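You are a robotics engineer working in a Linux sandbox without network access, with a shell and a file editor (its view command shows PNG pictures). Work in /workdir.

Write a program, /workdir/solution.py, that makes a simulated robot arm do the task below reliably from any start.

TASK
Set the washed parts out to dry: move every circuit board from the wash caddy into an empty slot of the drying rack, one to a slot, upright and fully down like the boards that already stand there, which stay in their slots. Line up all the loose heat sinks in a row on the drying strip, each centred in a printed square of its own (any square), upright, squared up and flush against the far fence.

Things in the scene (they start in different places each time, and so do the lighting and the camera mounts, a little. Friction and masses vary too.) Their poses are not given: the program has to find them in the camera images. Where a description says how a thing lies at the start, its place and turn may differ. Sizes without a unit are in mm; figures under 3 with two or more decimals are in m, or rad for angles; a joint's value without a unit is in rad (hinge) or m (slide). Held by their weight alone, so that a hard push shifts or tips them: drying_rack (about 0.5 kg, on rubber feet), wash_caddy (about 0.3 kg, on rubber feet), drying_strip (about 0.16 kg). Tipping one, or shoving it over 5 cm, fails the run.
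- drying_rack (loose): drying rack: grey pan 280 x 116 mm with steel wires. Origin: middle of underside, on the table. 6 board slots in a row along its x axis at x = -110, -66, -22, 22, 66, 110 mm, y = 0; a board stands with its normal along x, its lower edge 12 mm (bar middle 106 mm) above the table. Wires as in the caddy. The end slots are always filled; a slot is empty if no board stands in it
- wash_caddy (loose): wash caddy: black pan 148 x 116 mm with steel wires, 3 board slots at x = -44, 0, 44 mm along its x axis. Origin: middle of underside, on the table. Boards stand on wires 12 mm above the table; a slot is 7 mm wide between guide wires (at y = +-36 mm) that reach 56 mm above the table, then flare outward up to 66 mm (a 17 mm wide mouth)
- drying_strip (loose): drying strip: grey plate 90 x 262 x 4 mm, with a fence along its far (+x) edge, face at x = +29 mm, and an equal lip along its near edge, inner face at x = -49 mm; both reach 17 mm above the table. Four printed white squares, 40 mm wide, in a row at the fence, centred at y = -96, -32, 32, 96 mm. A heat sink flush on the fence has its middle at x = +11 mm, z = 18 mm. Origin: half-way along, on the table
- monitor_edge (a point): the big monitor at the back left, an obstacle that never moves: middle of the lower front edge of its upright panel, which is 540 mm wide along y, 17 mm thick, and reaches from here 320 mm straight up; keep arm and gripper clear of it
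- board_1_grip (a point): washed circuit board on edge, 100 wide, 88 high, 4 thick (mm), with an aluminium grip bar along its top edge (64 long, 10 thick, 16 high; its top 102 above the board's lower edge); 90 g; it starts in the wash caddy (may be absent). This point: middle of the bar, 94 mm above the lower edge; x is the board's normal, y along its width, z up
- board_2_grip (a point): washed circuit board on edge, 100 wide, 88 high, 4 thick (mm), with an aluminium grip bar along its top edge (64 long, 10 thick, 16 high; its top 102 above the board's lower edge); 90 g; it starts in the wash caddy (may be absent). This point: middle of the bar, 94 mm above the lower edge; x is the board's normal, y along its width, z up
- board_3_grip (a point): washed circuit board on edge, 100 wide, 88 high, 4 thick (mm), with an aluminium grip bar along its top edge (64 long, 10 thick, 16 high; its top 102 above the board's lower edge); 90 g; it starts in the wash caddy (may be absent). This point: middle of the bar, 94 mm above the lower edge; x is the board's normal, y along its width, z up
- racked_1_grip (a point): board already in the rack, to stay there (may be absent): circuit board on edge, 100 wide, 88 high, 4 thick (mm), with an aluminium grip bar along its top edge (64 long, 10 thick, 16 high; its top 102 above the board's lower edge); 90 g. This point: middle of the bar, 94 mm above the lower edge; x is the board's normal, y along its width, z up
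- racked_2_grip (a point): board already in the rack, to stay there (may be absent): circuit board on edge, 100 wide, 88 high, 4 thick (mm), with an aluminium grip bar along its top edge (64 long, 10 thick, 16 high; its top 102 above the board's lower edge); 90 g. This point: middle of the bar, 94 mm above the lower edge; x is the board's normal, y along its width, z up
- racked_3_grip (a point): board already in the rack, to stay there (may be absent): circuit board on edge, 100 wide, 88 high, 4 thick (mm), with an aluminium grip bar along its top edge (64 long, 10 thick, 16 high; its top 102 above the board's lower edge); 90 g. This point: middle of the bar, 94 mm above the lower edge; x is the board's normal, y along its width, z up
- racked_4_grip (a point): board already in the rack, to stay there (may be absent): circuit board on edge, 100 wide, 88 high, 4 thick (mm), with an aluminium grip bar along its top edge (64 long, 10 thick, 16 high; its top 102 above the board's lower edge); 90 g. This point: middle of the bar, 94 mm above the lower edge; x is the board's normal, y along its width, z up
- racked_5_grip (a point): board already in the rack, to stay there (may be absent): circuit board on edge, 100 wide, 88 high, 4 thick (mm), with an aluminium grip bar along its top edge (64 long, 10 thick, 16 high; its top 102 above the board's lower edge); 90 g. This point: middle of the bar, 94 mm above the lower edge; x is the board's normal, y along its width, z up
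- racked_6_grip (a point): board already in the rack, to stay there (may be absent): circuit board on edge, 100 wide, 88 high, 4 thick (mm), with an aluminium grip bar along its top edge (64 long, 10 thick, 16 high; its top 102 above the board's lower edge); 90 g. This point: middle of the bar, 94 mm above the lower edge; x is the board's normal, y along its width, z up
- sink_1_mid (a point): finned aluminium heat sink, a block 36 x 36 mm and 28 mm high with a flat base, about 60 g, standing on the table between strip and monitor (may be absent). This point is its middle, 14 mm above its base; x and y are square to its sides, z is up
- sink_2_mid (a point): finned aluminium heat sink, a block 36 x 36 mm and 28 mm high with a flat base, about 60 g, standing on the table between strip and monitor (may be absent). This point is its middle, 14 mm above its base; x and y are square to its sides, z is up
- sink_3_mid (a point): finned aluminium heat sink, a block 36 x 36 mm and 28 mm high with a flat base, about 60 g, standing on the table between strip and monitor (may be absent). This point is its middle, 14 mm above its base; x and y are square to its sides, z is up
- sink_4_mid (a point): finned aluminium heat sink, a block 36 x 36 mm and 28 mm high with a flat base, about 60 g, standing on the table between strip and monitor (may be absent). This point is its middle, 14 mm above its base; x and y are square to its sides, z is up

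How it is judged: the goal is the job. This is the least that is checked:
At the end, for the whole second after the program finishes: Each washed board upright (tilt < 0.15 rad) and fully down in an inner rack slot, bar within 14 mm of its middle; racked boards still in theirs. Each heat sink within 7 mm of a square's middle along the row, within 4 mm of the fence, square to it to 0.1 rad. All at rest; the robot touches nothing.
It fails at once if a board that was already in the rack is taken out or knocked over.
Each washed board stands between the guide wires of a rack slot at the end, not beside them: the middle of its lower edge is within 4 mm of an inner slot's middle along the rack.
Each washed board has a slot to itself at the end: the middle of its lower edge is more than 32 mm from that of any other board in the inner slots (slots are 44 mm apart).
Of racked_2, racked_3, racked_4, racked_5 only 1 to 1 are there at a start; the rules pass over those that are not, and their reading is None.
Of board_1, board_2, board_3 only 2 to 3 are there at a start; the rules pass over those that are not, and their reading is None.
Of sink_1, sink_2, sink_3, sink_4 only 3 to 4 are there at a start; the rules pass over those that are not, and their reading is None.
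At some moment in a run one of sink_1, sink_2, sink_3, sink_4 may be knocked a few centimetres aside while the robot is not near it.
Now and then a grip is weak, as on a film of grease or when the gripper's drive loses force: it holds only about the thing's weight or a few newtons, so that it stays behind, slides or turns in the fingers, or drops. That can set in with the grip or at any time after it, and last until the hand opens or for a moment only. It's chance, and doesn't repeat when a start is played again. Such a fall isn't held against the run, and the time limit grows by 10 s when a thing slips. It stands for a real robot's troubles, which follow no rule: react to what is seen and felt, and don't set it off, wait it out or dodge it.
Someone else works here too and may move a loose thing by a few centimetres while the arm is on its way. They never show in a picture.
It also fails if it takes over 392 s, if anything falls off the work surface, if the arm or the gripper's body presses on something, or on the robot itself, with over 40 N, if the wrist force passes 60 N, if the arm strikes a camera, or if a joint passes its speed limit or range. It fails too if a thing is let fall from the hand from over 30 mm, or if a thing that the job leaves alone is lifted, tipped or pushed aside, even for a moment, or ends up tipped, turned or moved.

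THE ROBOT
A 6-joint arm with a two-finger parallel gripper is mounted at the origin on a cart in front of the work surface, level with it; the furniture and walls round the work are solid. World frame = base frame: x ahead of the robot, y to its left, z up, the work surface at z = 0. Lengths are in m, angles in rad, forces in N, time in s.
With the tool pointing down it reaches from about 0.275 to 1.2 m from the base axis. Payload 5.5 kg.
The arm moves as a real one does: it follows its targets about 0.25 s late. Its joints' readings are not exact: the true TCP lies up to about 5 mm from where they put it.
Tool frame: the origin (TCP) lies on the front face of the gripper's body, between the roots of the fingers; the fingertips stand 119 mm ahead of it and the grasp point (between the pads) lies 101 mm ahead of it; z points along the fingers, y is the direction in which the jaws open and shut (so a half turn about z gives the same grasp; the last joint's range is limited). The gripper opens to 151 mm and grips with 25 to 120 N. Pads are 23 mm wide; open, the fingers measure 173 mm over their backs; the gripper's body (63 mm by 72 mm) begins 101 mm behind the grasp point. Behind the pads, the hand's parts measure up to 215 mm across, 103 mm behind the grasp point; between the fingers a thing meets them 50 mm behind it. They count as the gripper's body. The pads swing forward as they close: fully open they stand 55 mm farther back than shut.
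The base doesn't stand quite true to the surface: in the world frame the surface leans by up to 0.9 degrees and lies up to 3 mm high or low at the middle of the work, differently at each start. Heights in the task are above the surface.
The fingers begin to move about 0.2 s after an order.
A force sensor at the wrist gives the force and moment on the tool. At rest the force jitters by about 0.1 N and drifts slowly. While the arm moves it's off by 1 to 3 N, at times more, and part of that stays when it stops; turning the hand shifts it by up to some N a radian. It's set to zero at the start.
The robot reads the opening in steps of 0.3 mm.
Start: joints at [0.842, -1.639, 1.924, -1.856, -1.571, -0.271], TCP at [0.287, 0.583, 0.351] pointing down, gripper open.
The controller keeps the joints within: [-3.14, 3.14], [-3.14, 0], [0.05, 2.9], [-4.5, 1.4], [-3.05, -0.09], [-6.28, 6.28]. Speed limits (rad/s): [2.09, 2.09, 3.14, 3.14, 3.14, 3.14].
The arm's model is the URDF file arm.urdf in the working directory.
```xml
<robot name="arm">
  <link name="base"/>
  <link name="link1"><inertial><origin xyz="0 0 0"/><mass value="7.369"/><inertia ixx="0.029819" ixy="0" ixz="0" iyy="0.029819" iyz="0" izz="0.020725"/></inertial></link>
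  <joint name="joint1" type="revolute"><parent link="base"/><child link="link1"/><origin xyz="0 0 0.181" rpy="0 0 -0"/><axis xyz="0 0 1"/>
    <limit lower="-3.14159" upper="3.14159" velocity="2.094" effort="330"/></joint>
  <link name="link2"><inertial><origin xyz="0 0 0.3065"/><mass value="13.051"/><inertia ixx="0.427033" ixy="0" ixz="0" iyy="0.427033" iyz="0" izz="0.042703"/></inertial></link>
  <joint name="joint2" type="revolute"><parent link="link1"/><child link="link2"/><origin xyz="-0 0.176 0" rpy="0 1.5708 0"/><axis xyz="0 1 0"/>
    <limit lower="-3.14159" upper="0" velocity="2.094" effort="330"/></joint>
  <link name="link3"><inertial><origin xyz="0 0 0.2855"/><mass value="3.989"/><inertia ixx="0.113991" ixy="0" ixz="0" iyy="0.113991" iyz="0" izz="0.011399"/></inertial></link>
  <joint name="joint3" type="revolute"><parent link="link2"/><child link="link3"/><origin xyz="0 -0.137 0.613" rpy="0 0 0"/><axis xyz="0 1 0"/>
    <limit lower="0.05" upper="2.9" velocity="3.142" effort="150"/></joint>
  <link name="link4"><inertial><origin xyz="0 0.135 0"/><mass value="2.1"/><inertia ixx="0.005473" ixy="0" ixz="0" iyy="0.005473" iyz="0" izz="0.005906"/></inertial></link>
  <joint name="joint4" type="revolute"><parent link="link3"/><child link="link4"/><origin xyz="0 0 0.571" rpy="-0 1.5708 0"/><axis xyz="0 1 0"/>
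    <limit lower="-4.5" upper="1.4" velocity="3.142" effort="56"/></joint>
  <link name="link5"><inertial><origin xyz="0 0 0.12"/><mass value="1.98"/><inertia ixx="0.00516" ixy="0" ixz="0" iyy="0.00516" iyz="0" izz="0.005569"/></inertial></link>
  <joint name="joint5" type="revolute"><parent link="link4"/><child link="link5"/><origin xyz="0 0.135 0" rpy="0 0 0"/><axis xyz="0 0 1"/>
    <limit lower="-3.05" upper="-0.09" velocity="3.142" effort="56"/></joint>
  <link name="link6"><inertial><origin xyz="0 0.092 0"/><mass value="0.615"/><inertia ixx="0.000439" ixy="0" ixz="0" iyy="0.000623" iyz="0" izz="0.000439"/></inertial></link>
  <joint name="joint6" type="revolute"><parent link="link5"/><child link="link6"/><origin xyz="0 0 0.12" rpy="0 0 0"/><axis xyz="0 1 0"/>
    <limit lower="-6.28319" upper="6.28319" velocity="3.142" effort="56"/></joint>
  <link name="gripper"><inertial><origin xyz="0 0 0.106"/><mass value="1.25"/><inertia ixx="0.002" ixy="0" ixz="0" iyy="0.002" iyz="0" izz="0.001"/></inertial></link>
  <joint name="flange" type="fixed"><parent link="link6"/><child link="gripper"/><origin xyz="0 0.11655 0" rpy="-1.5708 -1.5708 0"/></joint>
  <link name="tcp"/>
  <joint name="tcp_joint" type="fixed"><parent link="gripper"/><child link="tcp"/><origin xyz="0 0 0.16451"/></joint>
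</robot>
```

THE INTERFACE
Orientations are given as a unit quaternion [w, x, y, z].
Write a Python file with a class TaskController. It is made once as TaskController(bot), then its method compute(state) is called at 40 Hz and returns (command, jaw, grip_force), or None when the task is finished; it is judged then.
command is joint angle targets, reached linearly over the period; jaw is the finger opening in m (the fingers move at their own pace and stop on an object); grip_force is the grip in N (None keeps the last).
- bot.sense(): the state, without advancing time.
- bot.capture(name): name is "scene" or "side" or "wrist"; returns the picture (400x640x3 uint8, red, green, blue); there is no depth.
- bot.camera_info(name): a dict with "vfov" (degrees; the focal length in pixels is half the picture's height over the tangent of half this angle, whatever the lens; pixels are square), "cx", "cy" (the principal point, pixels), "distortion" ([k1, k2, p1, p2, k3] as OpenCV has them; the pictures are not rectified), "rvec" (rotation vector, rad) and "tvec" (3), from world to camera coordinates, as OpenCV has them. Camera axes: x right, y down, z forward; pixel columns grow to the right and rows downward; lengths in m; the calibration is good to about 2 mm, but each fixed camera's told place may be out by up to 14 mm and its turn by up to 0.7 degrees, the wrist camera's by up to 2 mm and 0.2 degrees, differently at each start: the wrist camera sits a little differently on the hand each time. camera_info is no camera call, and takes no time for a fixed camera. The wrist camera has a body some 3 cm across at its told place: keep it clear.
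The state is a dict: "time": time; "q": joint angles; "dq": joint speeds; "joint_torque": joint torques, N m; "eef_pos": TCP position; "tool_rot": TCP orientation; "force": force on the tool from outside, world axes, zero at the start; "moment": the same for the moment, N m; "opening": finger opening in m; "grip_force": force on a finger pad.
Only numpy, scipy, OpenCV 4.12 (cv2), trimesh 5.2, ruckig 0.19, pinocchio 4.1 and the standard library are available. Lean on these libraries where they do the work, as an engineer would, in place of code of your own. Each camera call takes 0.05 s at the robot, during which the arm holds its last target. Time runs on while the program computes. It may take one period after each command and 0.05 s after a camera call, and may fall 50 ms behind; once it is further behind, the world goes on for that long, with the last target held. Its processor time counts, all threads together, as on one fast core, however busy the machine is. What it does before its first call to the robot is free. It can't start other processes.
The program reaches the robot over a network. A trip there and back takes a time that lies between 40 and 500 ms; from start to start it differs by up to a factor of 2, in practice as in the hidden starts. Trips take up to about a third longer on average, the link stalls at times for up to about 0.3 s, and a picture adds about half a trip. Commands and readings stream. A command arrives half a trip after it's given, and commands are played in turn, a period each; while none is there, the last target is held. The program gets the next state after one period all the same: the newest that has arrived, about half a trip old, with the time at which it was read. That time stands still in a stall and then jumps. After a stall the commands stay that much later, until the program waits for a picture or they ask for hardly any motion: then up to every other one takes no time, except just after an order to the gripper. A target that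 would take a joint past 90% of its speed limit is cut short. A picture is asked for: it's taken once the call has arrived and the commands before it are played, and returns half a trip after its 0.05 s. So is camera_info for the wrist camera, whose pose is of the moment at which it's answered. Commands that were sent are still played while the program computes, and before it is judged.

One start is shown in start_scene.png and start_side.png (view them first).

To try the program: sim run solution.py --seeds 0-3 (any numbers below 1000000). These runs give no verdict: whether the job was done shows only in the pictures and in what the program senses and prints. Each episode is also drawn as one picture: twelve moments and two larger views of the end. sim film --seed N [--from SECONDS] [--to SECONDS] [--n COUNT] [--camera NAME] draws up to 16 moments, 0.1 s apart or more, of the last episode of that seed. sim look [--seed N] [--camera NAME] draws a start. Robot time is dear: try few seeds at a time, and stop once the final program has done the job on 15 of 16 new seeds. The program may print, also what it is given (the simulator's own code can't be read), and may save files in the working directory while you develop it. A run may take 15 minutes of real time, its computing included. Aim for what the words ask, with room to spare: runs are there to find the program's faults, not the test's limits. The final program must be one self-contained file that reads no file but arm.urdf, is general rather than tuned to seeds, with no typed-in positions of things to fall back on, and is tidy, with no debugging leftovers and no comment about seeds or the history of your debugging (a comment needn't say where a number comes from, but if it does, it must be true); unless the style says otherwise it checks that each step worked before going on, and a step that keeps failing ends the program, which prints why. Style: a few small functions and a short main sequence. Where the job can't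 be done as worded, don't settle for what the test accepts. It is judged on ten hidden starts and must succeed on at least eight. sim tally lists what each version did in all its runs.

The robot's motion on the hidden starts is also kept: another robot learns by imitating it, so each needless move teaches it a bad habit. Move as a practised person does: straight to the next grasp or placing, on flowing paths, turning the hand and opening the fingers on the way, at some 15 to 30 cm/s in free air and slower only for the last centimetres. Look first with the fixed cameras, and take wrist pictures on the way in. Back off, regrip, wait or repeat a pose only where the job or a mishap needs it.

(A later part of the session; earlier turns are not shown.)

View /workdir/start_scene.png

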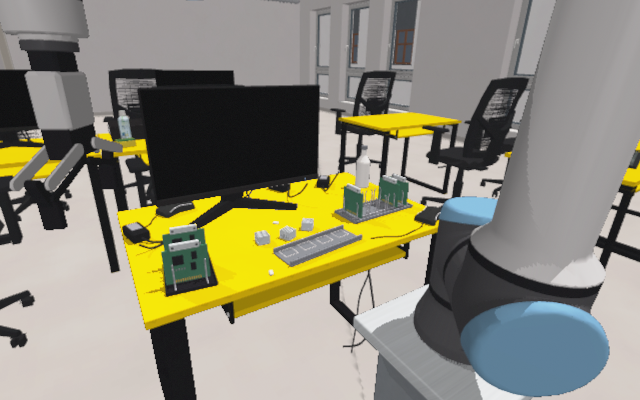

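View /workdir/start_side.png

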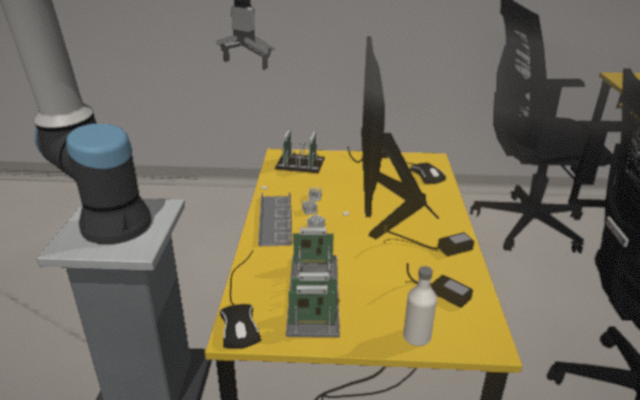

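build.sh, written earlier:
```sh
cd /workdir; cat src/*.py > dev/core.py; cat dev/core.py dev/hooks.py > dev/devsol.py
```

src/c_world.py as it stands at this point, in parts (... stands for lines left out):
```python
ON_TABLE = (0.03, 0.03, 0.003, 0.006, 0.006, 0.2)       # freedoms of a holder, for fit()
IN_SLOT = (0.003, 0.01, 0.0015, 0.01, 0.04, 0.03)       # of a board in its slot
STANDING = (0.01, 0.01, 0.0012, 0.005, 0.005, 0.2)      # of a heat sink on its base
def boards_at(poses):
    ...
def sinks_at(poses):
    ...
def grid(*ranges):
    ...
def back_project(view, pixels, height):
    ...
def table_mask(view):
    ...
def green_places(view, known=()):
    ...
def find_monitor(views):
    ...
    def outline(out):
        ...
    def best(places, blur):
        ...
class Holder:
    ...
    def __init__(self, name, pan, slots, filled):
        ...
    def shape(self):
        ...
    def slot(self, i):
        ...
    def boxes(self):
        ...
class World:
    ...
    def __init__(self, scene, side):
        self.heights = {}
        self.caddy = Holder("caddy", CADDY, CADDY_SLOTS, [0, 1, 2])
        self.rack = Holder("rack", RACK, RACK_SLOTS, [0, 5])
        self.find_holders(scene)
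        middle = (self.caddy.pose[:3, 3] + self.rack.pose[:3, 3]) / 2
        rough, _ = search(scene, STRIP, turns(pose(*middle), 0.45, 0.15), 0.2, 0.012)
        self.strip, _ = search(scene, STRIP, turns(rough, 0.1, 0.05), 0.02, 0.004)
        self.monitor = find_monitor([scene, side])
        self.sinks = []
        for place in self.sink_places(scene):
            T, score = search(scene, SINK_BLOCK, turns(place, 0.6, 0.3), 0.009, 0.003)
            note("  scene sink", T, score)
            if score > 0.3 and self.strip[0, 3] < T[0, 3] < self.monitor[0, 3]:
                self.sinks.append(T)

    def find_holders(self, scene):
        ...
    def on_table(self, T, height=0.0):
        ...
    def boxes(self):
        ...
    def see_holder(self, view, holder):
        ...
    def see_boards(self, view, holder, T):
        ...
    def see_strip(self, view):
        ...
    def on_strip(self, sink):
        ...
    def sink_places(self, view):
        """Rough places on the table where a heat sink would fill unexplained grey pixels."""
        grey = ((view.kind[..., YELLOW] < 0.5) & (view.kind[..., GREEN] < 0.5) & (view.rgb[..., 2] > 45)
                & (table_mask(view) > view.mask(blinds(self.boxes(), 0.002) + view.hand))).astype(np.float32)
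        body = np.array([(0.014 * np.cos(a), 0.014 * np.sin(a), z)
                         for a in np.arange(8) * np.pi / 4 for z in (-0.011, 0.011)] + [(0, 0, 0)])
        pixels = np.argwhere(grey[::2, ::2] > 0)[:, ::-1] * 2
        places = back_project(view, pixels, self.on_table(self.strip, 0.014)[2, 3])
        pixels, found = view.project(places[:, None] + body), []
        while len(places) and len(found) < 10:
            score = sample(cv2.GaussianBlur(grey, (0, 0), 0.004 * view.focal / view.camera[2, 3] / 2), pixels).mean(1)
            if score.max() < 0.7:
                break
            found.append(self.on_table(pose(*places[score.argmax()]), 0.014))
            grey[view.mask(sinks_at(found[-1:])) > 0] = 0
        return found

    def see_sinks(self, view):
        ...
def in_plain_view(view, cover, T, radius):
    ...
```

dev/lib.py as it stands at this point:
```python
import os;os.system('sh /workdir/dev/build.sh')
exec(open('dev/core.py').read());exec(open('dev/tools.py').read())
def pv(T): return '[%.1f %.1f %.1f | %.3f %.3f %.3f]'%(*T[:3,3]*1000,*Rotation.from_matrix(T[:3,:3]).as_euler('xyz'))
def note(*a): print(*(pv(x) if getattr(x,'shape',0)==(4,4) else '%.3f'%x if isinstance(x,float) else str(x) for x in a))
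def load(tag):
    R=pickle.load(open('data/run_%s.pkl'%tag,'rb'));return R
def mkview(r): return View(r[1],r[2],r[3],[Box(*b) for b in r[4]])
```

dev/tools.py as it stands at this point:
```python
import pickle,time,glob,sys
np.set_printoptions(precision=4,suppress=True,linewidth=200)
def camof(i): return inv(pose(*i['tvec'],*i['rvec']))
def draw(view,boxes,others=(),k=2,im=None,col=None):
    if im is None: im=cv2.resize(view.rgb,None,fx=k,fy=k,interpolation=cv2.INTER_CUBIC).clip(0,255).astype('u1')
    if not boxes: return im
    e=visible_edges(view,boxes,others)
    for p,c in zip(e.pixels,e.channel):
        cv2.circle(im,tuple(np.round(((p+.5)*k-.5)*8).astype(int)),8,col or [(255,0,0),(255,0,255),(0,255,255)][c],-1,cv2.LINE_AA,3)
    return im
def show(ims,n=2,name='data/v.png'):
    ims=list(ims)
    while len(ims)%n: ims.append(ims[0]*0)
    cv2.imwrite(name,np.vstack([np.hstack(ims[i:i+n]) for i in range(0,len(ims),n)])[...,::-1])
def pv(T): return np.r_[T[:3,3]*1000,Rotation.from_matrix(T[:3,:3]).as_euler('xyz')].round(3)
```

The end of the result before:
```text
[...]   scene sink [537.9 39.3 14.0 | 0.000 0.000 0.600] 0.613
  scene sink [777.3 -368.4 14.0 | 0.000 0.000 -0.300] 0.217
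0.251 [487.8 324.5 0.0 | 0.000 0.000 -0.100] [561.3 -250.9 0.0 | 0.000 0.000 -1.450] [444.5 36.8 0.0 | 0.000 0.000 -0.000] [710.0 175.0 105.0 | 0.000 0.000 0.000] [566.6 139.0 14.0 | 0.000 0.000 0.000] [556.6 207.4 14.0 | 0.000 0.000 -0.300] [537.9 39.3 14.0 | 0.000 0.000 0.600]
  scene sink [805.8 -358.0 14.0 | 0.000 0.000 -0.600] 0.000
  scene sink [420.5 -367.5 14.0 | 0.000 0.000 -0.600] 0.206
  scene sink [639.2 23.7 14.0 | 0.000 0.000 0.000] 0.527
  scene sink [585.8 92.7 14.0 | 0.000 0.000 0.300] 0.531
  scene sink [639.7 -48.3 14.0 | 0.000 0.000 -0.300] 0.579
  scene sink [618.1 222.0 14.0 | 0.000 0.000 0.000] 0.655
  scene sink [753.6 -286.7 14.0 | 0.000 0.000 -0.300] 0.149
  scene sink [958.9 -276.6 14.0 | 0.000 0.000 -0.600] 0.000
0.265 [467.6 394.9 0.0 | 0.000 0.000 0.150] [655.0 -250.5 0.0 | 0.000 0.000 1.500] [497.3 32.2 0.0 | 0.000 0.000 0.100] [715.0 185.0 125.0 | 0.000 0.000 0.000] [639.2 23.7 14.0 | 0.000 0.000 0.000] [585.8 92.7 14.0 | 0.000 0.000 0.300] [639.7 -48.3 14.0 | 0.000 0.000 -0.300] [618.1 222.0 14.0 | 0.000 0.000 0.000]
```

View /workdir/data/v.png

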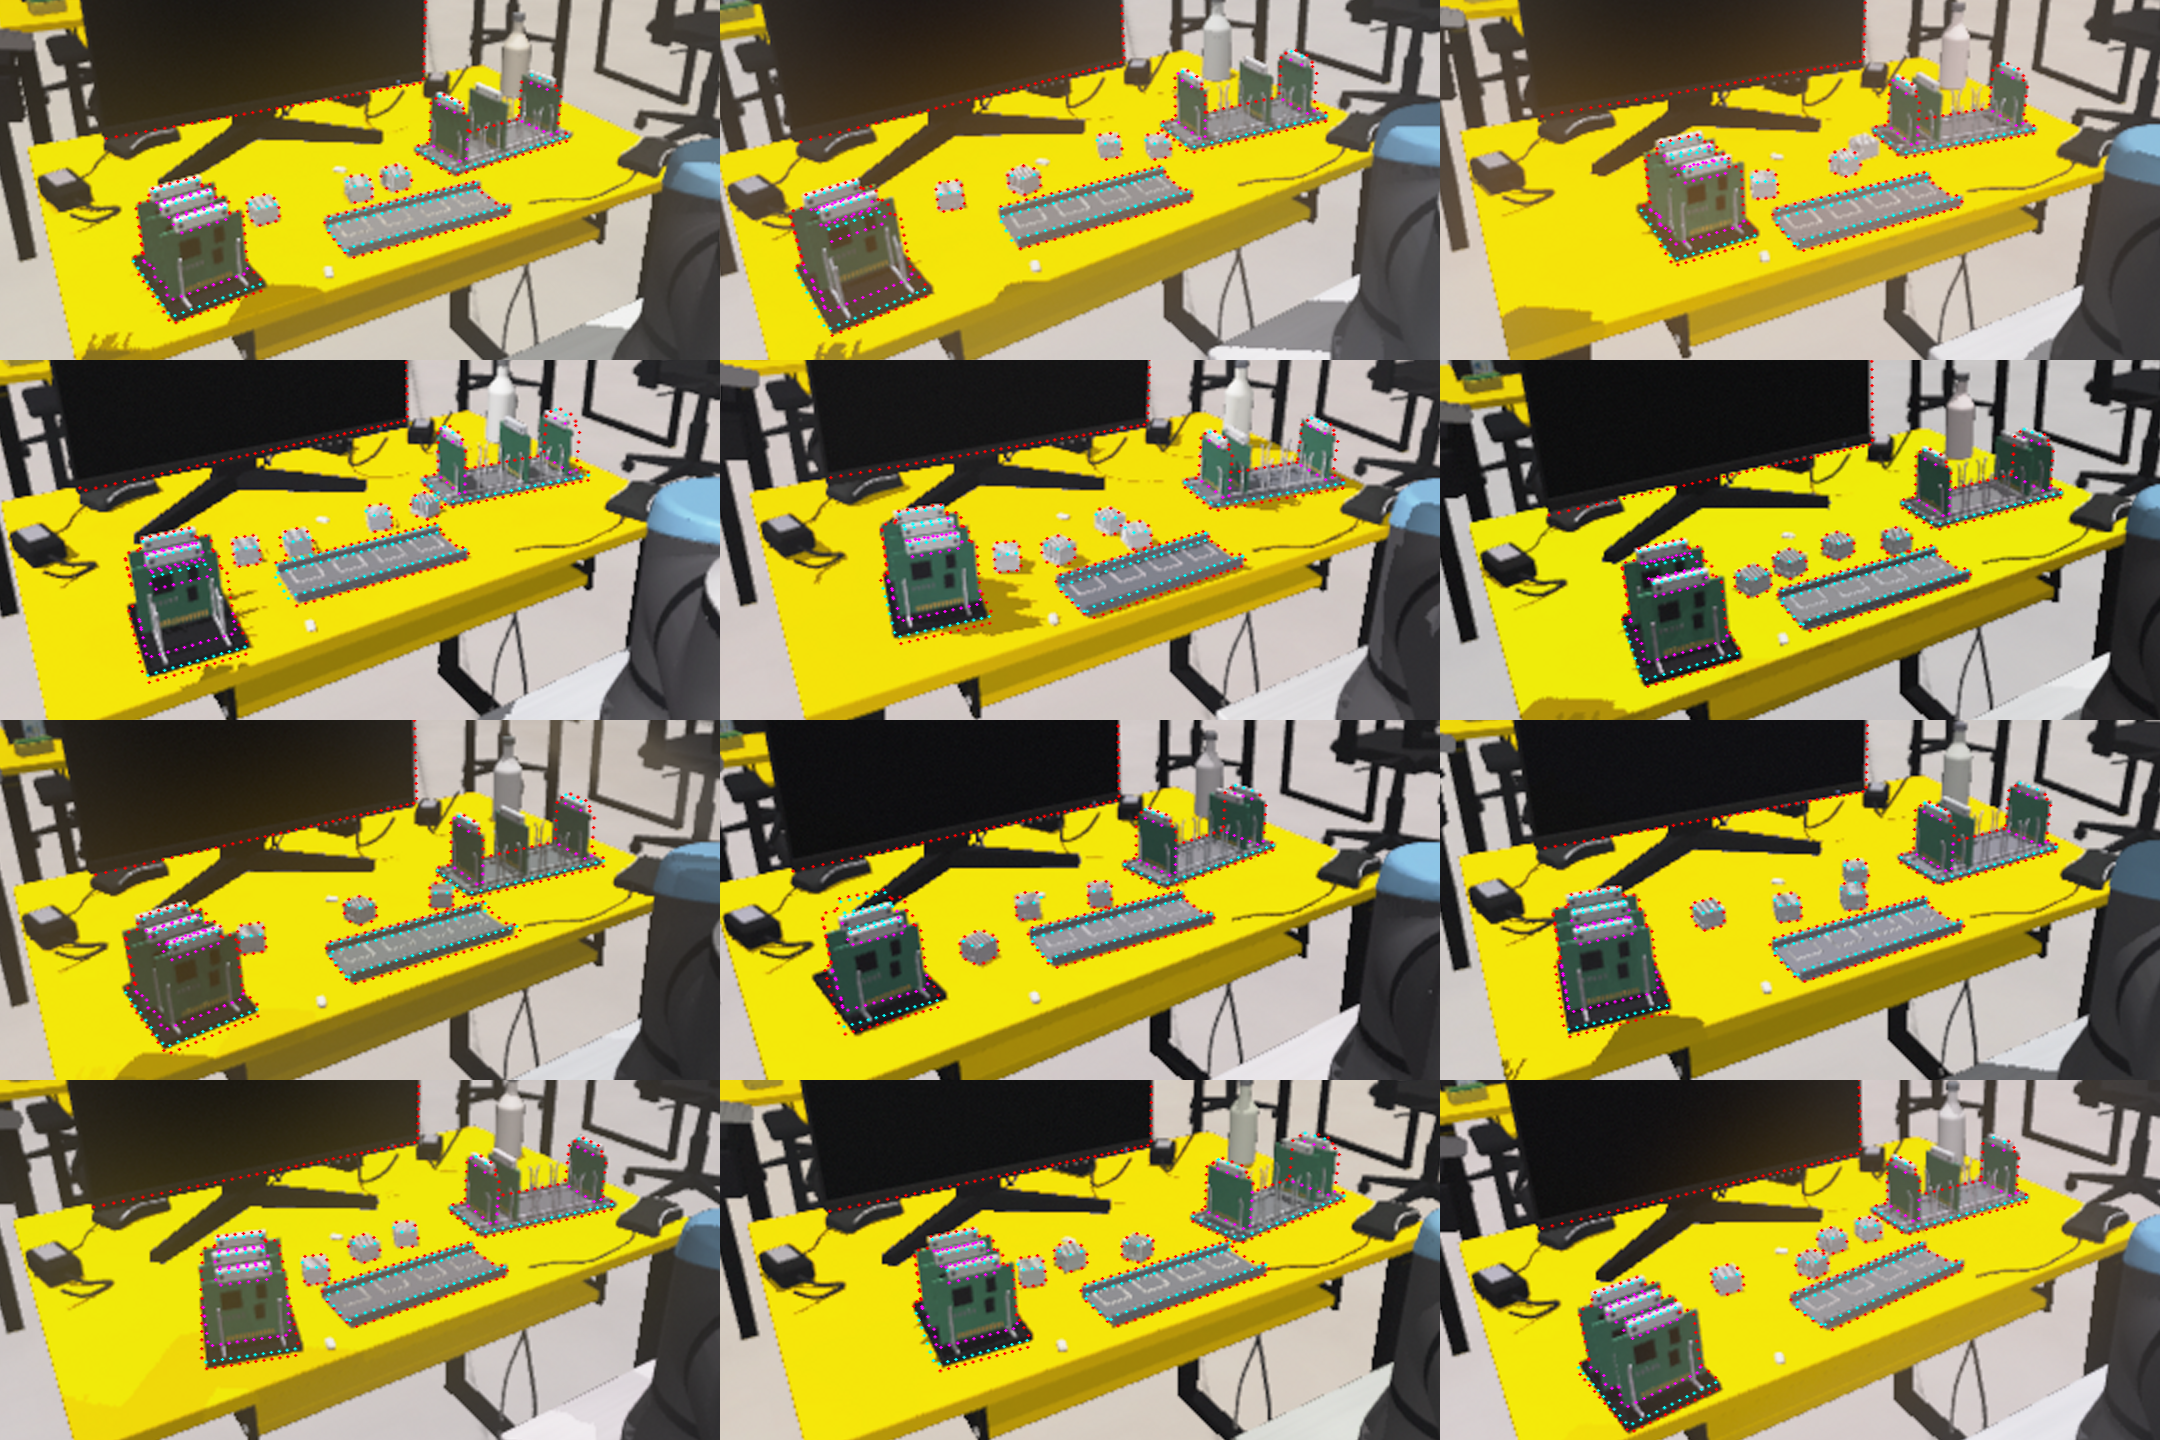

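```bash
cd /workdir; sed -i 's/len(found) < 10/len(found) < 16/; s/score > 0.3 and/score > 0.38 and/; /scene sink/d' src/c_world.py; cat > dev/run.sh <<'E'
cd /workdir; sh dev/build.sh; sim run dev/devsol.py --seeds $1 > data/last.txt; cat data/last.txt >> data/all.txt; cat data/last.txt
if [ -n "$2" ]; then for t in $(grep TAG data/last.txt | awk '{print $2}'); do echo == $t; grep -E "$2" data/run_$t.txt; done; fi
E
time sh dev/run.sh 0 .
```

```text
seed 0: ran (62.78 s, 1.24 s of it while the program computed)
  peaks (forces smoothed over 0.04 s; joint_speed as a share of its limit): {'wrist_N': 20.18, 'joint_speed': 0.43}; upsets: ['sink_1 knocked at 59.8 s']
  printed:
    TAG 2236268
seed 0 drawn, picture: /workdir/pics/film_14_0.png
1 run
== 2236268
   0.1 VIEW 0
   0.1 VIEW 1
   0.1 world [483.7 417.4 0.0 | 0.000 0.000 0.050] [554.2 -269.0 0.0 | 0.000 0.000 1.400] [470.9 94.2 0.0 | 0.000 0.000 -0.150] [695.0 160.0 115.0 | 0.000 0.000 0.000] [579.2 150.3 14.0 | 0.000 0.000 0.000] [603.0 257.4 14.0 | 0.000 0.000 -0.300] [601.2 -13.1 14.0 | 0.000 0.000 -0.300] [552.3 -75.6 14.0 | 0.000 0.000 -0.300]
   3.4 look lag 0.04
   3.4 VIEW 2
   3.4   slots [np.float64(0.17), np.float64(0.85), np.float64(0.36)]
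   3.4   slots [np.float64(0.18), np.float64(0.92), np.float64(0.4)]
   3.4 caddy [483.6 420.3 8.1 | 0.001 0.001 0.068] 0.943 [483.7 417.4 0.0 | 0.000 0.000 0.050] {1: '[-1.0 -3.2 -0.3 | 0.000 -0.013 0.002]'}
   5.3 grip True True 0.009 [ 0.881 -7.505  4.067]
   9.3 look lag 0.12
   9.3 VIEW 3
   9.3 held 0.387 [0.9 -0.4 -0.2 | -0.002 -0.000 0.000]
   9.3   slots [np.float64(0.61), 0.0, np.float64(0.79), np.float64(0.04), np.float64(0.08), np.float64(0.74)]
   9.3   slots [np.float64(0.59), np.float64(0.09), np.float64(0.76), np.float64(0.04), np.float64(0.07), np.float64(0.81)]
   9.3 rack [573.0 -276.2 2.2 | 0.002 -0.003 1.421] 0.822 [554.2 -269.0 0.0 | 0.000 0.000 1.400] {0: '[1.6 -0.1 -0.0 | -0.001 0.010 -0.002]', 2: '[0.6 -3.6 0.0 | -0.003 -0.011 0.005]', 5: '[0.4 1.0 -1.3 | -0.000 -0.008 0.011]'}
   9.3   sink [561.0 -79.0 18.0 | 0.003 -0.007 1.228] 0.867
  14.7 probe [-4.438 -3.906 -0.858] [(-1.2, -0.3, 0.1, 0.2), (-0.8, -0.2, -0.1, -0.1), (-0.5, -0.0, 0.1, 0.2), (-0.3, -0.1, 0.0, 0.1), (0.1, -0.4, 0.2, 0.1), (0.3, -0.1, 0.4, 1.1), (0.6, -0.0, 0.8, 4.2), (0.8, -0.6, 1.5, 6.9), (0.9, -1.0, 2.1, 9.5), (1.0, -1.5, 2.4, 10.9), (1.0, -1.5, 2.4, 10.9)]
  17.2 look lag 0.11
  17.2 VIEW 4
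  17.2 strip [481.5 96.0 3.4 | 0.007 0.002 -0.122] 0.553 [470.9 94.2 0.0 | 0.000 0.000 -0.150]
  17.2   sink [562.5 -77.1 16.8 | -0.004 -0.008 1.224] 0.689
  17.2   sink [612.0 -13.1 17.3 | -0.003 -0.007 1.163] 0.993
  17.2   sink [583.1 154.0 19.0 | -0.002 -0.006 1.848] 0.942
  19.5 grip True True 0.035 [-3.84  -3.159  0.776]
  20.9 look lag 0.13
  20.9 VIEW 5
  20.9 held 0.262 [0.2 0.1 -0.1 | 0.000 0.000 0.001] tool frame [0.12  0.183 0.137]
  20.9 strip [475.7 97.5 2.8 | 0.002 -0.001 -0.121] 0.883 [481.5 96.0 3.4 | 0.007 0.002 -0.122]
  24.9 probe [-4.439 -4.17  -0.536] [(-2.2, -0.1, -0.2, -0.0), (-1.9, -0.0, -0.1, -0.1), (-1.6, 0.1, 0.0, -0.2), (-1.3, -0.1, -0.1, -0.4), (-1.3, -0.1, -0.1, -0.4), (-1.3, -0.1, -0.1, -0.4), (-0.5, -1.2, 0.0, 5.4), (-0.5, -1.7, 0.1, 6.9), (-0.4, -2.2, 0.6, 9.6), (-0.4, -3.4, 0.7, 13.8), (-0.3, -3.9, 1.2, 17.7)]
  26.9 look lag 0.04
  26.9 VIEW 6
  26.9 strip [475.3 96.9 4.3 | 0.008 -0.002 -0.122] 1.000 [475.7 97.5 2.8 | 0.002 -0.001 -0.121]
  26.9   sink [583.9 154.2 19.7 | 0.000 -0.006 1.841] 0.963
  26.9   sink [612.5 -13.0 17.6 | -0.002 -0.007 1.168] 0.727
  29.5 grip True True 0.035 [-11.679  -1.451  19.949]
  31.0 look lag 0.16
  31.0 VIEW 7
  31.0 held 0.295 [-0.4 0.2 -0.1 | 0.000 0.001 0.001] tool frame [ 0.157 -0.445  0.126]
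  31.0 strip [476.0 97.6 3.1 | 0.003 -0.004 -0.121] 0.867 [475.3 96.9 4.3 | 0.008 -0.002 -0.122]
  36.8 probe [-4.748 -4.06  -0.424] [(2.7, -0.6, -0.2, -0.4), (3.0, -0.6, -0.2, -0.2), (3.3, -0.9, -0.3, -0.1), (3.6, -0.6, -0.1, 0.1), (3.9, -0.6, -0.1, 0.2), (4.2, -0.6, -0.1, -0.1), (4.5, -0.6, -0.1, -0.1), (4.7, -0.6, -0.1, -0.4), (4.8, -0.4, 0.0, -0.2), (4.9, -0.6, -0.0, -0.1), (4.9, -0.7, -0.0, -0.2)]
  38.8 look lag 0.07
  38.8 VIEW 8
  38.8 strip [481.6 96.1 2.1 | 0.007 -0.004 -0.106] 0.863 [476.0 97.6 3.1 | 0.003 -0.004 -0.121]
  38.8   sink [585.8 155.5 19.5 | -0.005 -0.007 1.843] 0.659
  38.8   sink [604.4 263.0 19.7 | -0.002 -0.007 1.211] 0.887
  41.1 grip True True 0.035 [-3.994 -4.851  0.63 ]
  42.5 look lag 0.13
  42.5 VIEW 9
  42.5 held 0.242 [0.1 0.1 -0.0 | 0.001 0.000 0.000] tool frame [0.138 0.108 0.012]
  42.5 strip [481.4 96.2 3.9 | 0.004 -0.006 -0.106] 0.882 [481.6 96.1 2.1 | 0.007 -0.004 -0.106]
  46.3 probe [-4.742 -4.257 -0.97 ] [(-2.7, 0.1, -0.3, 0.0), (-2.4, 0.2, -0.3, 0.1), (-2.1, 0.0, 0.0, 0.1), (-2.0, 0.1, -0.2, 0.1), (-1.6, -0.0, -0.3, 0.1), (-1.2, 0.2, -0.0, 0.1), (-1.0, -1.8, -0.1, 8.4), (-0.9, -2.7, 0.0, 12.6), (-0.9, -3.9, 0.1, 17.9), (-0.8, -4.4, 0.2, 20.0), (-0.8, -4.6, 0.1, 20.5)]
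  48.5 look lag 0.08
  48.5 VIEW 10
  48.5 strip [481.2 95.2 3.7 | 0.005 -0.002 -0.108] 0.836 [481.4 96.2 3.9 | 0.004 -0.006 -0.106]
  48.5   sink [604.5 262.8 19.7 | -0.004 -0.007 1.212] 0.694
  50.6 grip True True 0.035 [-11.176  -5.462  16.754]
  52.1 look lag 0.15
  52.1 VIEW 11
  52.1 held 0.312 [-0.4 0.7 -0.0 | -0.001 -0.000 -0.000] tool frame [ 0.699 -0.373  0.015]
  52.1 strip [481.7 96.0 3.4 | 0.008 -0.002 -0.105] 0.782 [481.2 95.2 3.7 | 0.005 -0.002 -0.108]
  57.8 probe [-4.798 -4.534 -0.469] [(2.7, -0.4, 0.3, -0.2), (3.0, -0.6, 0.0, 0.0), (3.3, -0.8, 0.3, -0.1), (3.6, -0.6, 0.2, 0.1), (3.9, -0.9, 0.2, 0.0), (4.2, -0.6, 0.3, -0.1), (4.5, -0.4, 0.1, 0.1), (4.7, -0.6, 0.2, -0.1), (4.8, -0.5, 0.2, -0.1), (4.9, -0.6, 0.2, -0.1), (4.9, -0.6, 0.1, 0.1)]
  60.5 look lag 0.10
  60.5 VIEW 12
  60.5   slots [np.float64(0.6), np.float64(0.71), np.float64(0.83), np.float64(0.1), np.float64(0.03), np.float64(0.75)]
  60.5   slots [np.float64(0.61), np.float64(0.66), np.float64(0.83), np.float64(0.11), np.float64(0.02), np.float64(0.83)]
  60.5 rack [573.5 -275.3 5.7 | -0.000 -0.006 1.427] 0.669 [573.0 -276.2 2.2 | 0.002 -0.003 1.421] {0: '[-0.0 -4.9 -2.3 | -0.003 0.024 -0.027]', 1: '[4.6 -1.2 -2.6 | 0.001 0.075 -0.003]', 2: '[0.6 -3.7 -1.5 | -0.004 0.053 -0.005]', 5: '[0.3 0.7 -0.9 | -0.002 0.005 -0.005]'}
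  60.5 strip [478.1 95.3 3.5 | 0.003 -0.004 -0.176] 0.224 [481.7 96.0 3.4 | 0.008 -0.002 -0.105]
  60.5 VIEW 13

real	1m14.955s
user	0m0.046s
sys	0m0.006s
```

View /workdir/pics/film_14_0.png

```bash
cd /workdir; cat > dev/views.py <<'E'
import pickle,sys,numpy as np,cv2
R=pickle.load(open('data/run_%s.pkl'%sys.argv[1],'rb'));ids=[int(a) for a in sys.argv[2:]] or range(len(R['views']))
ims=[R['views'][i][1].copy() for i in ids]
for i,im in zip(ids,ims):cv2.putText(im,str(i),(5,20),0,.7,(255,0,0),2)
n=3 if len(ims)>4 else 2
while len(ims)%n: ims.append(ims[0]*0)
cv2.imwrite('data/v.png',np.vstack([np.hstack(ims[i:i+n]) for i in range(0,len(ims),n)])[...,::-1])
E
python dev/views.py 2236268 2 3 4 5 6 7 8 9 10 11 12 13
```

View /workdir/data/v.png

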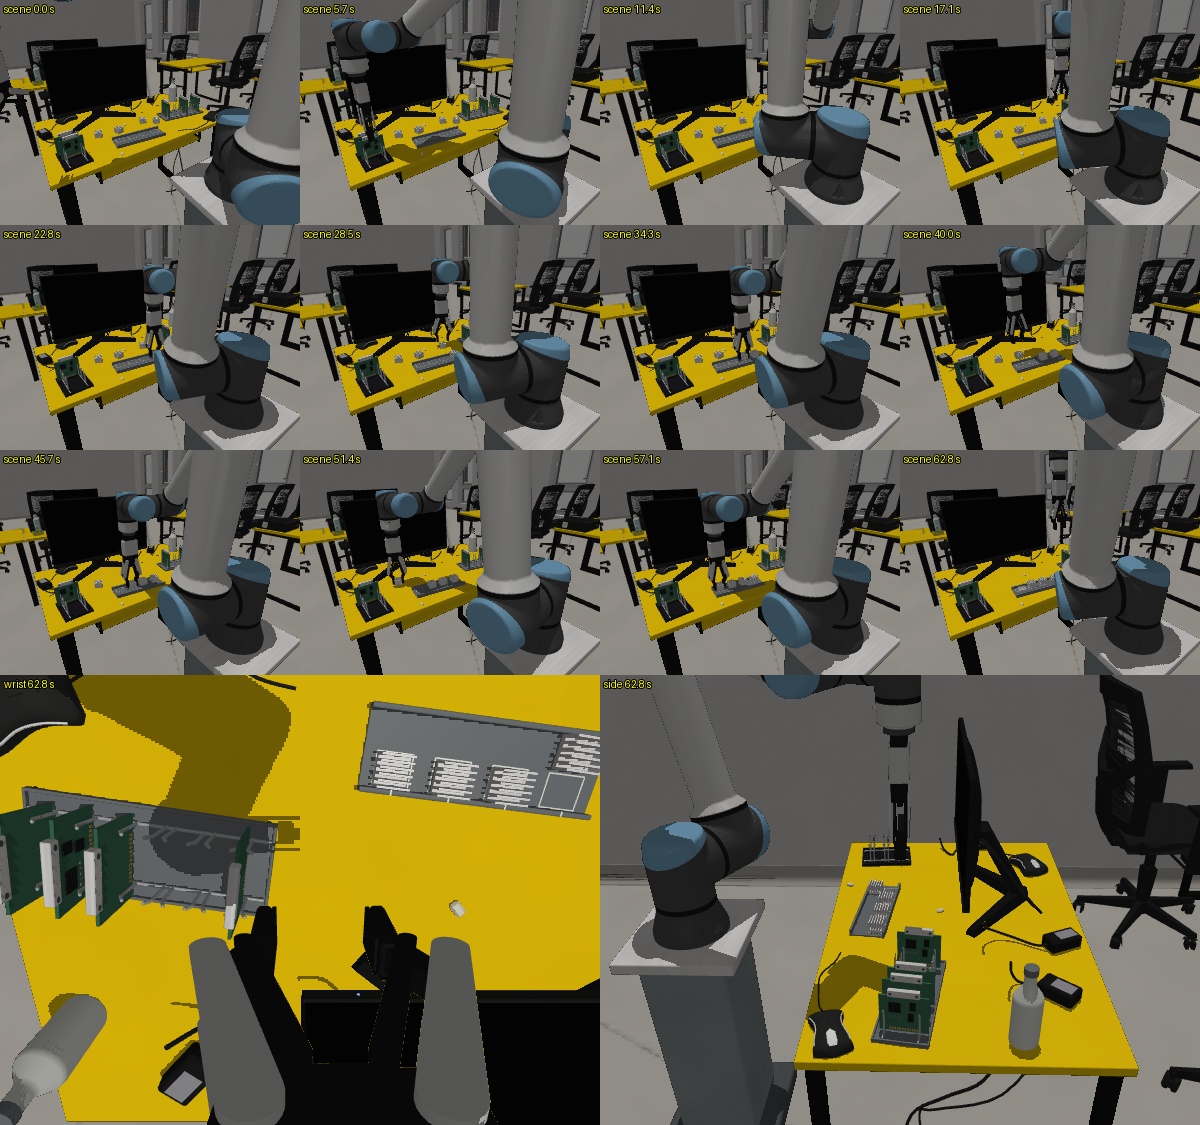

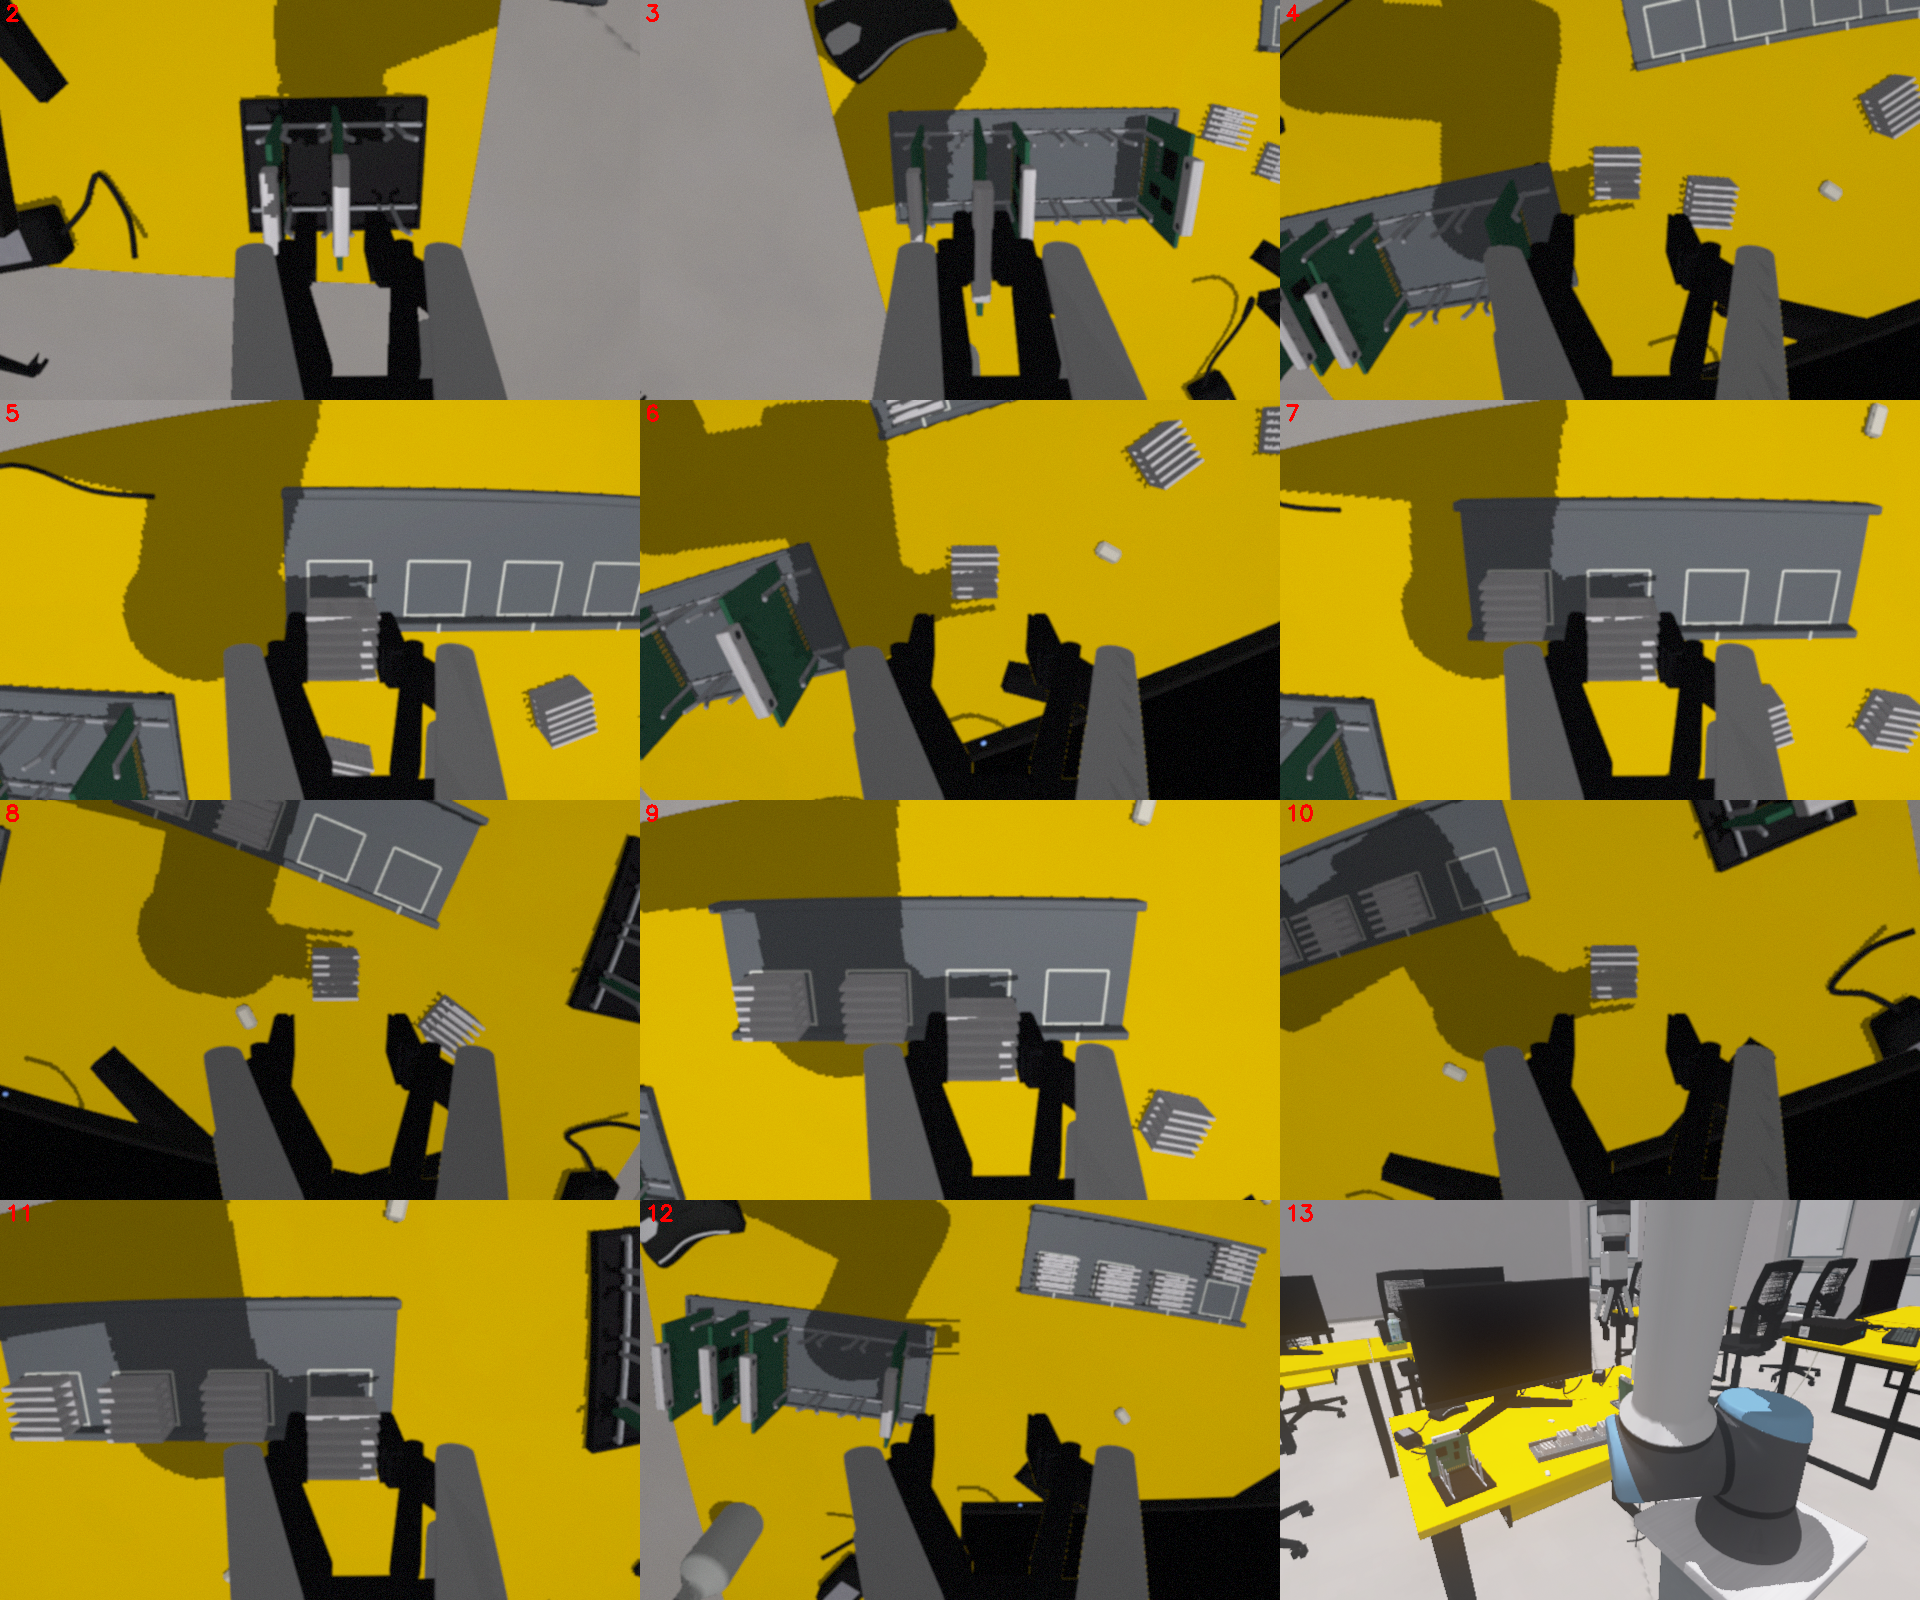

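```bash
cd /workdir; cat > dev/trace.py <<'E'
import pickle,sys,numpy as np
np.set_printoptions(precision=1,suppress=True,linewidth=200)
R=pickle.load(open('data/run_%s.pkl'%sys.argv[1],'rb'));k=int(sys.argv[4]) if len(sys.argv)>4 else 2
for st,o in R['log'][::k]:
    if float(sys.argv[2])<st['time']<float(sys.argv[3]): print('%.2f'%st['time'],st['eef_pos']*1000,st['force'],'open %.1f g %.1f'%(st['opening']*1000,st['grip_force']),o and (round(o[1],3),o[2]))
E
python dev/trace.py 2236268 28.7 30.3; echo; python dev/trace.py 2236268 19 20.2; echo; python dev/trace.py 2236268 4.8 6.2
```

```text
28.72 [611.9 -13.5 135. ] [-4.3 -2.8 -1. ] open 49.9 g 0.0 (0.05, 25.0)
28.77 [611.8 -13.5 132.1] [-4.8 -3.4 -0.6] open 49.9 g 0.0 (0.0, 25.0)
28.82 [611.8 -13.5 130.2] [-4.8 -3.5 -0.8] open 49.9 g 0.0 (0.0, 25.0)
28.87 [611.8 -13.5 129. ] [-4.9 -3.1 -0.2] open 49.9 g 0.0 (0.0, 25.0)
28.92 [611.9 -13.5 128. ] [-4.6 -3.3 -0. ] open 49.9 g 0.0 (0.0, 25.0)
28.96 [611.9 -13.5 127.3] [-4.5 -3.   0.2] open 49.9 g 0.0 (0.0, 25.0)
29.01 [611.9 -13.5 126.4] [-4.3 -3.1  0.2] open 49.9 g 0.0 (0.0, 25.0)
29.07 [611.9 -13.5 125.6] [-4.4 -3.3  0.1] open 49.9 g 0.0 (0.0, 25.0)
29.10 [611.9 -13.5 125.2] [-4.4 -3.2  0.1] open 49.9 g 0.0 (0.0, 25.0)
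29.16 [611.9 -13.5 124.7] [-4.3 -3.5  0.1] open 49.9 g 0.0 (0.0, 25.0)
29.22 [611.9 -13.5 124.4] [-4.5 -3.4 -0.3] open 49.9 g 0.0 (0.0, 25.0)
29.27 [612.  -13.6 124.3] [-4.5 -3.3 -0. ] open 49.9 g 0.0 (0.0, 25.0)
29.32 [612.  -13.6 124.4] [-4.6 -3.3  0.1] open 49.9 g 0.0 (0.0, 25.0)
29.36 [612.  -13.6 124.4] [-4.6 -3.3  0.1] open 49.9 g 0.0 (0.0, 25.0)
29.42 [612.  -13.6 124.4] [-4.5 -3.3  0. ] open 42.4 g 0.0 (0.0, 25.0)
29.47 [612.  -13.6 124.5] [-11.7  -1.5  19.9] open 35.4 g 22.0 (0.0, 25.0)
29.52 [612.2 -13.6 124.7] [-4.2 -3.4  2.2] open 35.1 g 25.9 (0.0, 25.0)
29.57 [612.2 -13.6 124.7] [-4.1 -3.5  1.9] open 35.1 g 25.9 (0.0, 25.0)
29.60 [612.2 -13.6 124.7] [-3.9 -3.5  1.7] open 35.1 g 25.9 (0.0, 25.0)
29.67 [612.2 -13.6 124.7] [-4.  -3.4  1.7] open 35.1 g 25.9 (0.0, 25.0)
29.72 [612.2 -13.6 124.7] [-4.  -3.4  1.7] open 35.1 g 25.9 (0.0, 25.0)
29.77 [612.2 -13.6 124.7] [-3.9 -3.3  1.6] open 35.1 g 25.9 (0.0, 25.0)
29.82 [612.2 -13.6 124.7] [-4.  -3.2  1.8] open 35.1 g 25.9 (0.0, 25.0)
29.86 [612.2 -13.6 124.7] [-3.8 -3.2  1.8] open 35.1 g 25.9 (0.0, 25.0)
29.92 [612.2 -13.6 124.7] [-4.  -3.2  1. ] open 35.1 g 25.8 (0.0, 25.0)
29.97 [612.  -13.6 124.8] [-4.5 -3.  -1. ] open 35.1 g 25.6 (0.0, 25.0)
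30.02 [611.9 -13.5 125.4] [-4.5 -3.2 -1.5] open 35.1 g 25.6 (0.0, 25.0)
30.07 [611.9 -13.5 126.7] [-4.5 -3.4 -1.6] open 35.1 g 25.6 (0.0, 25.0)
30.12 [611.8 -13.5 129.2] [-4.8 -3.2 -1.2] open 35.1 g 25.6 (0.0, 25.0)
30.15 [611.8 -13.5 131.4] [-5.  -3.2 -1.5] open 35.1 g 25.6 (0.0, 25.0)
30.15 [611.8 -13.5 131.4] [-5.  -3.2 -1.5] open 35.1 g 25.6 (0.0, 25.0)
30.15 [611.8 -13.5 131.4] [-5.  -3.2 -1.5] open 35.1 g 25.6 (0.0, 25.0)
30.15 [611.8 -13.5 131.4] [-5.  -3.2 -1.5] open 35.1 g 25.6 (0.0, 25.0)

19.06 [561.7 -77.7 126.1] [-4.6 -3.6 -0.2] open 49.9 g 0.0 (0.0, 25.0)
19.11 [561.7 -77.7 125. ] [-4.6 -3.5 -0.1] open 49.9 g 0.0 (0.0, 25.0)
19.15 [561.7 -77.7 124.4] [-4.5 -3.5 -0.2] open 49.9 g 0.0 (0.0, 25.0)
19.22 [561.7 -77.7 123.9] [-4.7 -3.  -0. ] open 49.9 g 0.0 (0.0, 25.0)
19.26 [561.8 -77.7 123.8] [-4.7 -3.1 -0.1] open 49.9 g 0.0 (0.0, 25.0)
19.32 [561.8 -77.8 123.7] [-4.6 -3.2 -0.2] open 49.9 g 0.0 (0.0, 25.0)
19.37 [561.8 -77.8 123.7] [-4.7 -3.3 -0.1] open 49.9 g 0.0 (0.0, 25.0)
19.42 [561.8 -77.8 123.7] [-4.6 -3.3 -0. ] open 43.7 g 0.0 (0.0, 25.0)
19.47 [561.8 -77.8 123.8] [-6.2 -2.7  6.5] open 35.6 g 5.0 (0.0, 25.0)
19.52 [562.  -77.9 124. ] [-4.4 -3.4  2.2] open 35.1 g 26.1 (0.0, 25.0)
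19.57 [562.  -77.9 123.9] [-4.2 -3.5  2.3] open 35.1 g 26.1 (0.0, 25.0)
19.60 [562.  -77.9 124. ] [-4.1 -3.3  2.1] open 35.1 g 26.1 (0.0, 25.0)
19.67 [562.  -77.9 123.9] [-4.3 -3.3  2. ] open 35.1 g 26.1 (0.0, 25.0)
19.72 [562.  -77.9 124. ] [-4.2 -3.3  2.1] open 35.1 g 26.1 (0.0, 25.0)
19.77 [562.  -77.9 124. ] [-4.  -3.4  1.9] open 35.1 g 26.1 (0.0, 25.0)
19.81 [562.  -77.9 124. ] [-3.8 -3.4  1.6] open 35.1 g 26.0 (0.0, 25.0)
19.87 [561.9 -77.8 124. ] [-4.7 -3.5 -1. ] open 35.1 g 25.8 (0.0, 25.0)
19.91 [561.7 -77.7 124.3] [-4.6 -3.4 -1.1] open 35.1 g 25.8 (0.0, 25.0)
19.97 [561.7 -77.7 125.7] [-4.6 -3.7 -1.3] open 35.1 g 25.8 (0.0, 25.0)
20.02 [561.7 -77.7 127.9] [-4.7 -3.2 -2.2] open 35.1 g 25.8 (0.0, 25.0)
20.05 [561.7 -77.7 130.1] [-4.8 -3.7 -2.2] open 35.1 g 25.8 (0.0, 25.0)
20.12 [561.7 -77.7 135.9] [-4.4 -3.6 -1.8] open 35.1 g 25.8 (0.0, 25.0)
20.17 [561.8 -77.8 141.7] [-4.5 -4.  -1.4] open 35.1 g 25.8 (0.0, 25.0)

4.84 [482.8 416.9 220.4] [ 0.5 -7.3 -0.5] open 26.1 g 0.0 (0.0, 25.0)
4.90 [482.8 416.9 218.1] [ 0.7 -7.4 -0.4] open 26.1 g 0.0 (0.0, 25.0)
4.95 [482.8 416.9 216.7] [ 0.6 -7.1 -0.5] open 26.1 g 0.0 (0.0, 25.0)
5.00 [482.8 416.9 215.7] [ 0.5 -7.4 -0.3] open 26.1 g 0.0 (0.0, 25.0)
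5.05 [482.8 416.9 215.1] [ 0.4 -7.4 -0.2] open 26.1 g 0.0 (0.0, 25.0)
5.09 [482.8 416.9 214.8] [ 0.5 -7.3 -0.3] open 26.1 g 0.0 (0.0, 25.0)
5.15 [482.8 416.9 214.7] [ 0.3 -7.3 -0.2] open 26.1 g 0.0 (0.0, 25.0)
5.20 [482.8 417.  214.7] [ 0.3 -7.4 -0.1] open 26.1 g 0.0 (0.0, 25.0)
5.25 [482.8 417.  214.7] [ 0.3 -7.6  0. ] open 23.3 g 0.0 (0.0, 25.0)
5.30 [482.9 417.  214.7] [ 0.5 -7.3 -0.1] open 15.8 g 0.0 (0.0, 25.0)
5.35 [482.9 417.  214.7] [ 0.9 -7.5  4.1] open 8.5 g 27.5 (0.0, 25.0)
5.39 [483.  417.  214.8] [ 0.3 -7.5  1.9] open 8.5 g 27.1 (0.0, 25.0)
5.45 [483.  417.  214.9] [ 0.3 -7.5  1.9] open 8.5 g 27.0 (0.0, 25.0)
5.50 [483.  417.  214.9] [ 0.3 -7.6  1.7] open 8.5 g 27.0 (0.0, 25.0)
5.54 [483.  417.  214.9] [ 0.4 -7.7  1.6] open 8.5 g 27.0 (0.0, 25.0)
5.60 [483.  417.  214.9] [ 0.3 -7.8  1.6] open 8.5 g 27.0 (0.0, 25.0)
5.65 [483.  417.  214.9] [ 0.3 -7.5  1.8] open 8.5 g 27.0 (0.0, 25.0)
5.70 [482.9 417.  214.9] [ 0.4 -7.4  0.9] open 8.5 g 26.9 (0.0, 25.0)
5.75 [482.8 417.  215.1] [ 0.5 -7.5 -1.2] open 8.5 g 26.7 (0.0, 25.0)
5.80 [482.8 416.9 215.8] [ 0.5 -7.2 -1.6] open 8.5 g 26.6 (0.0, 25.0)
5.84 [482.7 416.9 217.1] [ 0.8 -7.5 -2.1] open 8.5 g 26.6 (0.0, 25.0)
5.89 [482.7 416.9 219.6] [ 0.5 -7.9 -1.7] open 8.5 g 26.6 (0.0, 25.0)
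5.94 [482.7 416.9 223.3] [ 1.  -7.3 -1.9] open 8.5 g 26.6 (0.0, 25.0)
6.00 [482.8 416.9 229. ] [ 1.2 -6.8 -1.7] open 8.5 g 26.6 (0.0, 25.0)
6.04 [482.9 417.  234.1] [ 0.9 -7.5 -1.7] open 8.5 g 26.6 (0.0, 25.0)
6.10 [482.9 417.  242.5] [ 0.7 -6.8 -1.6] open 8.5 g 26.6 (0.0, 25.0)
6.15 [483.  417.  250.8] [ 0.3 -7.  -1.5] open 8.5 g 26.6 (0.0, 25.0)
```

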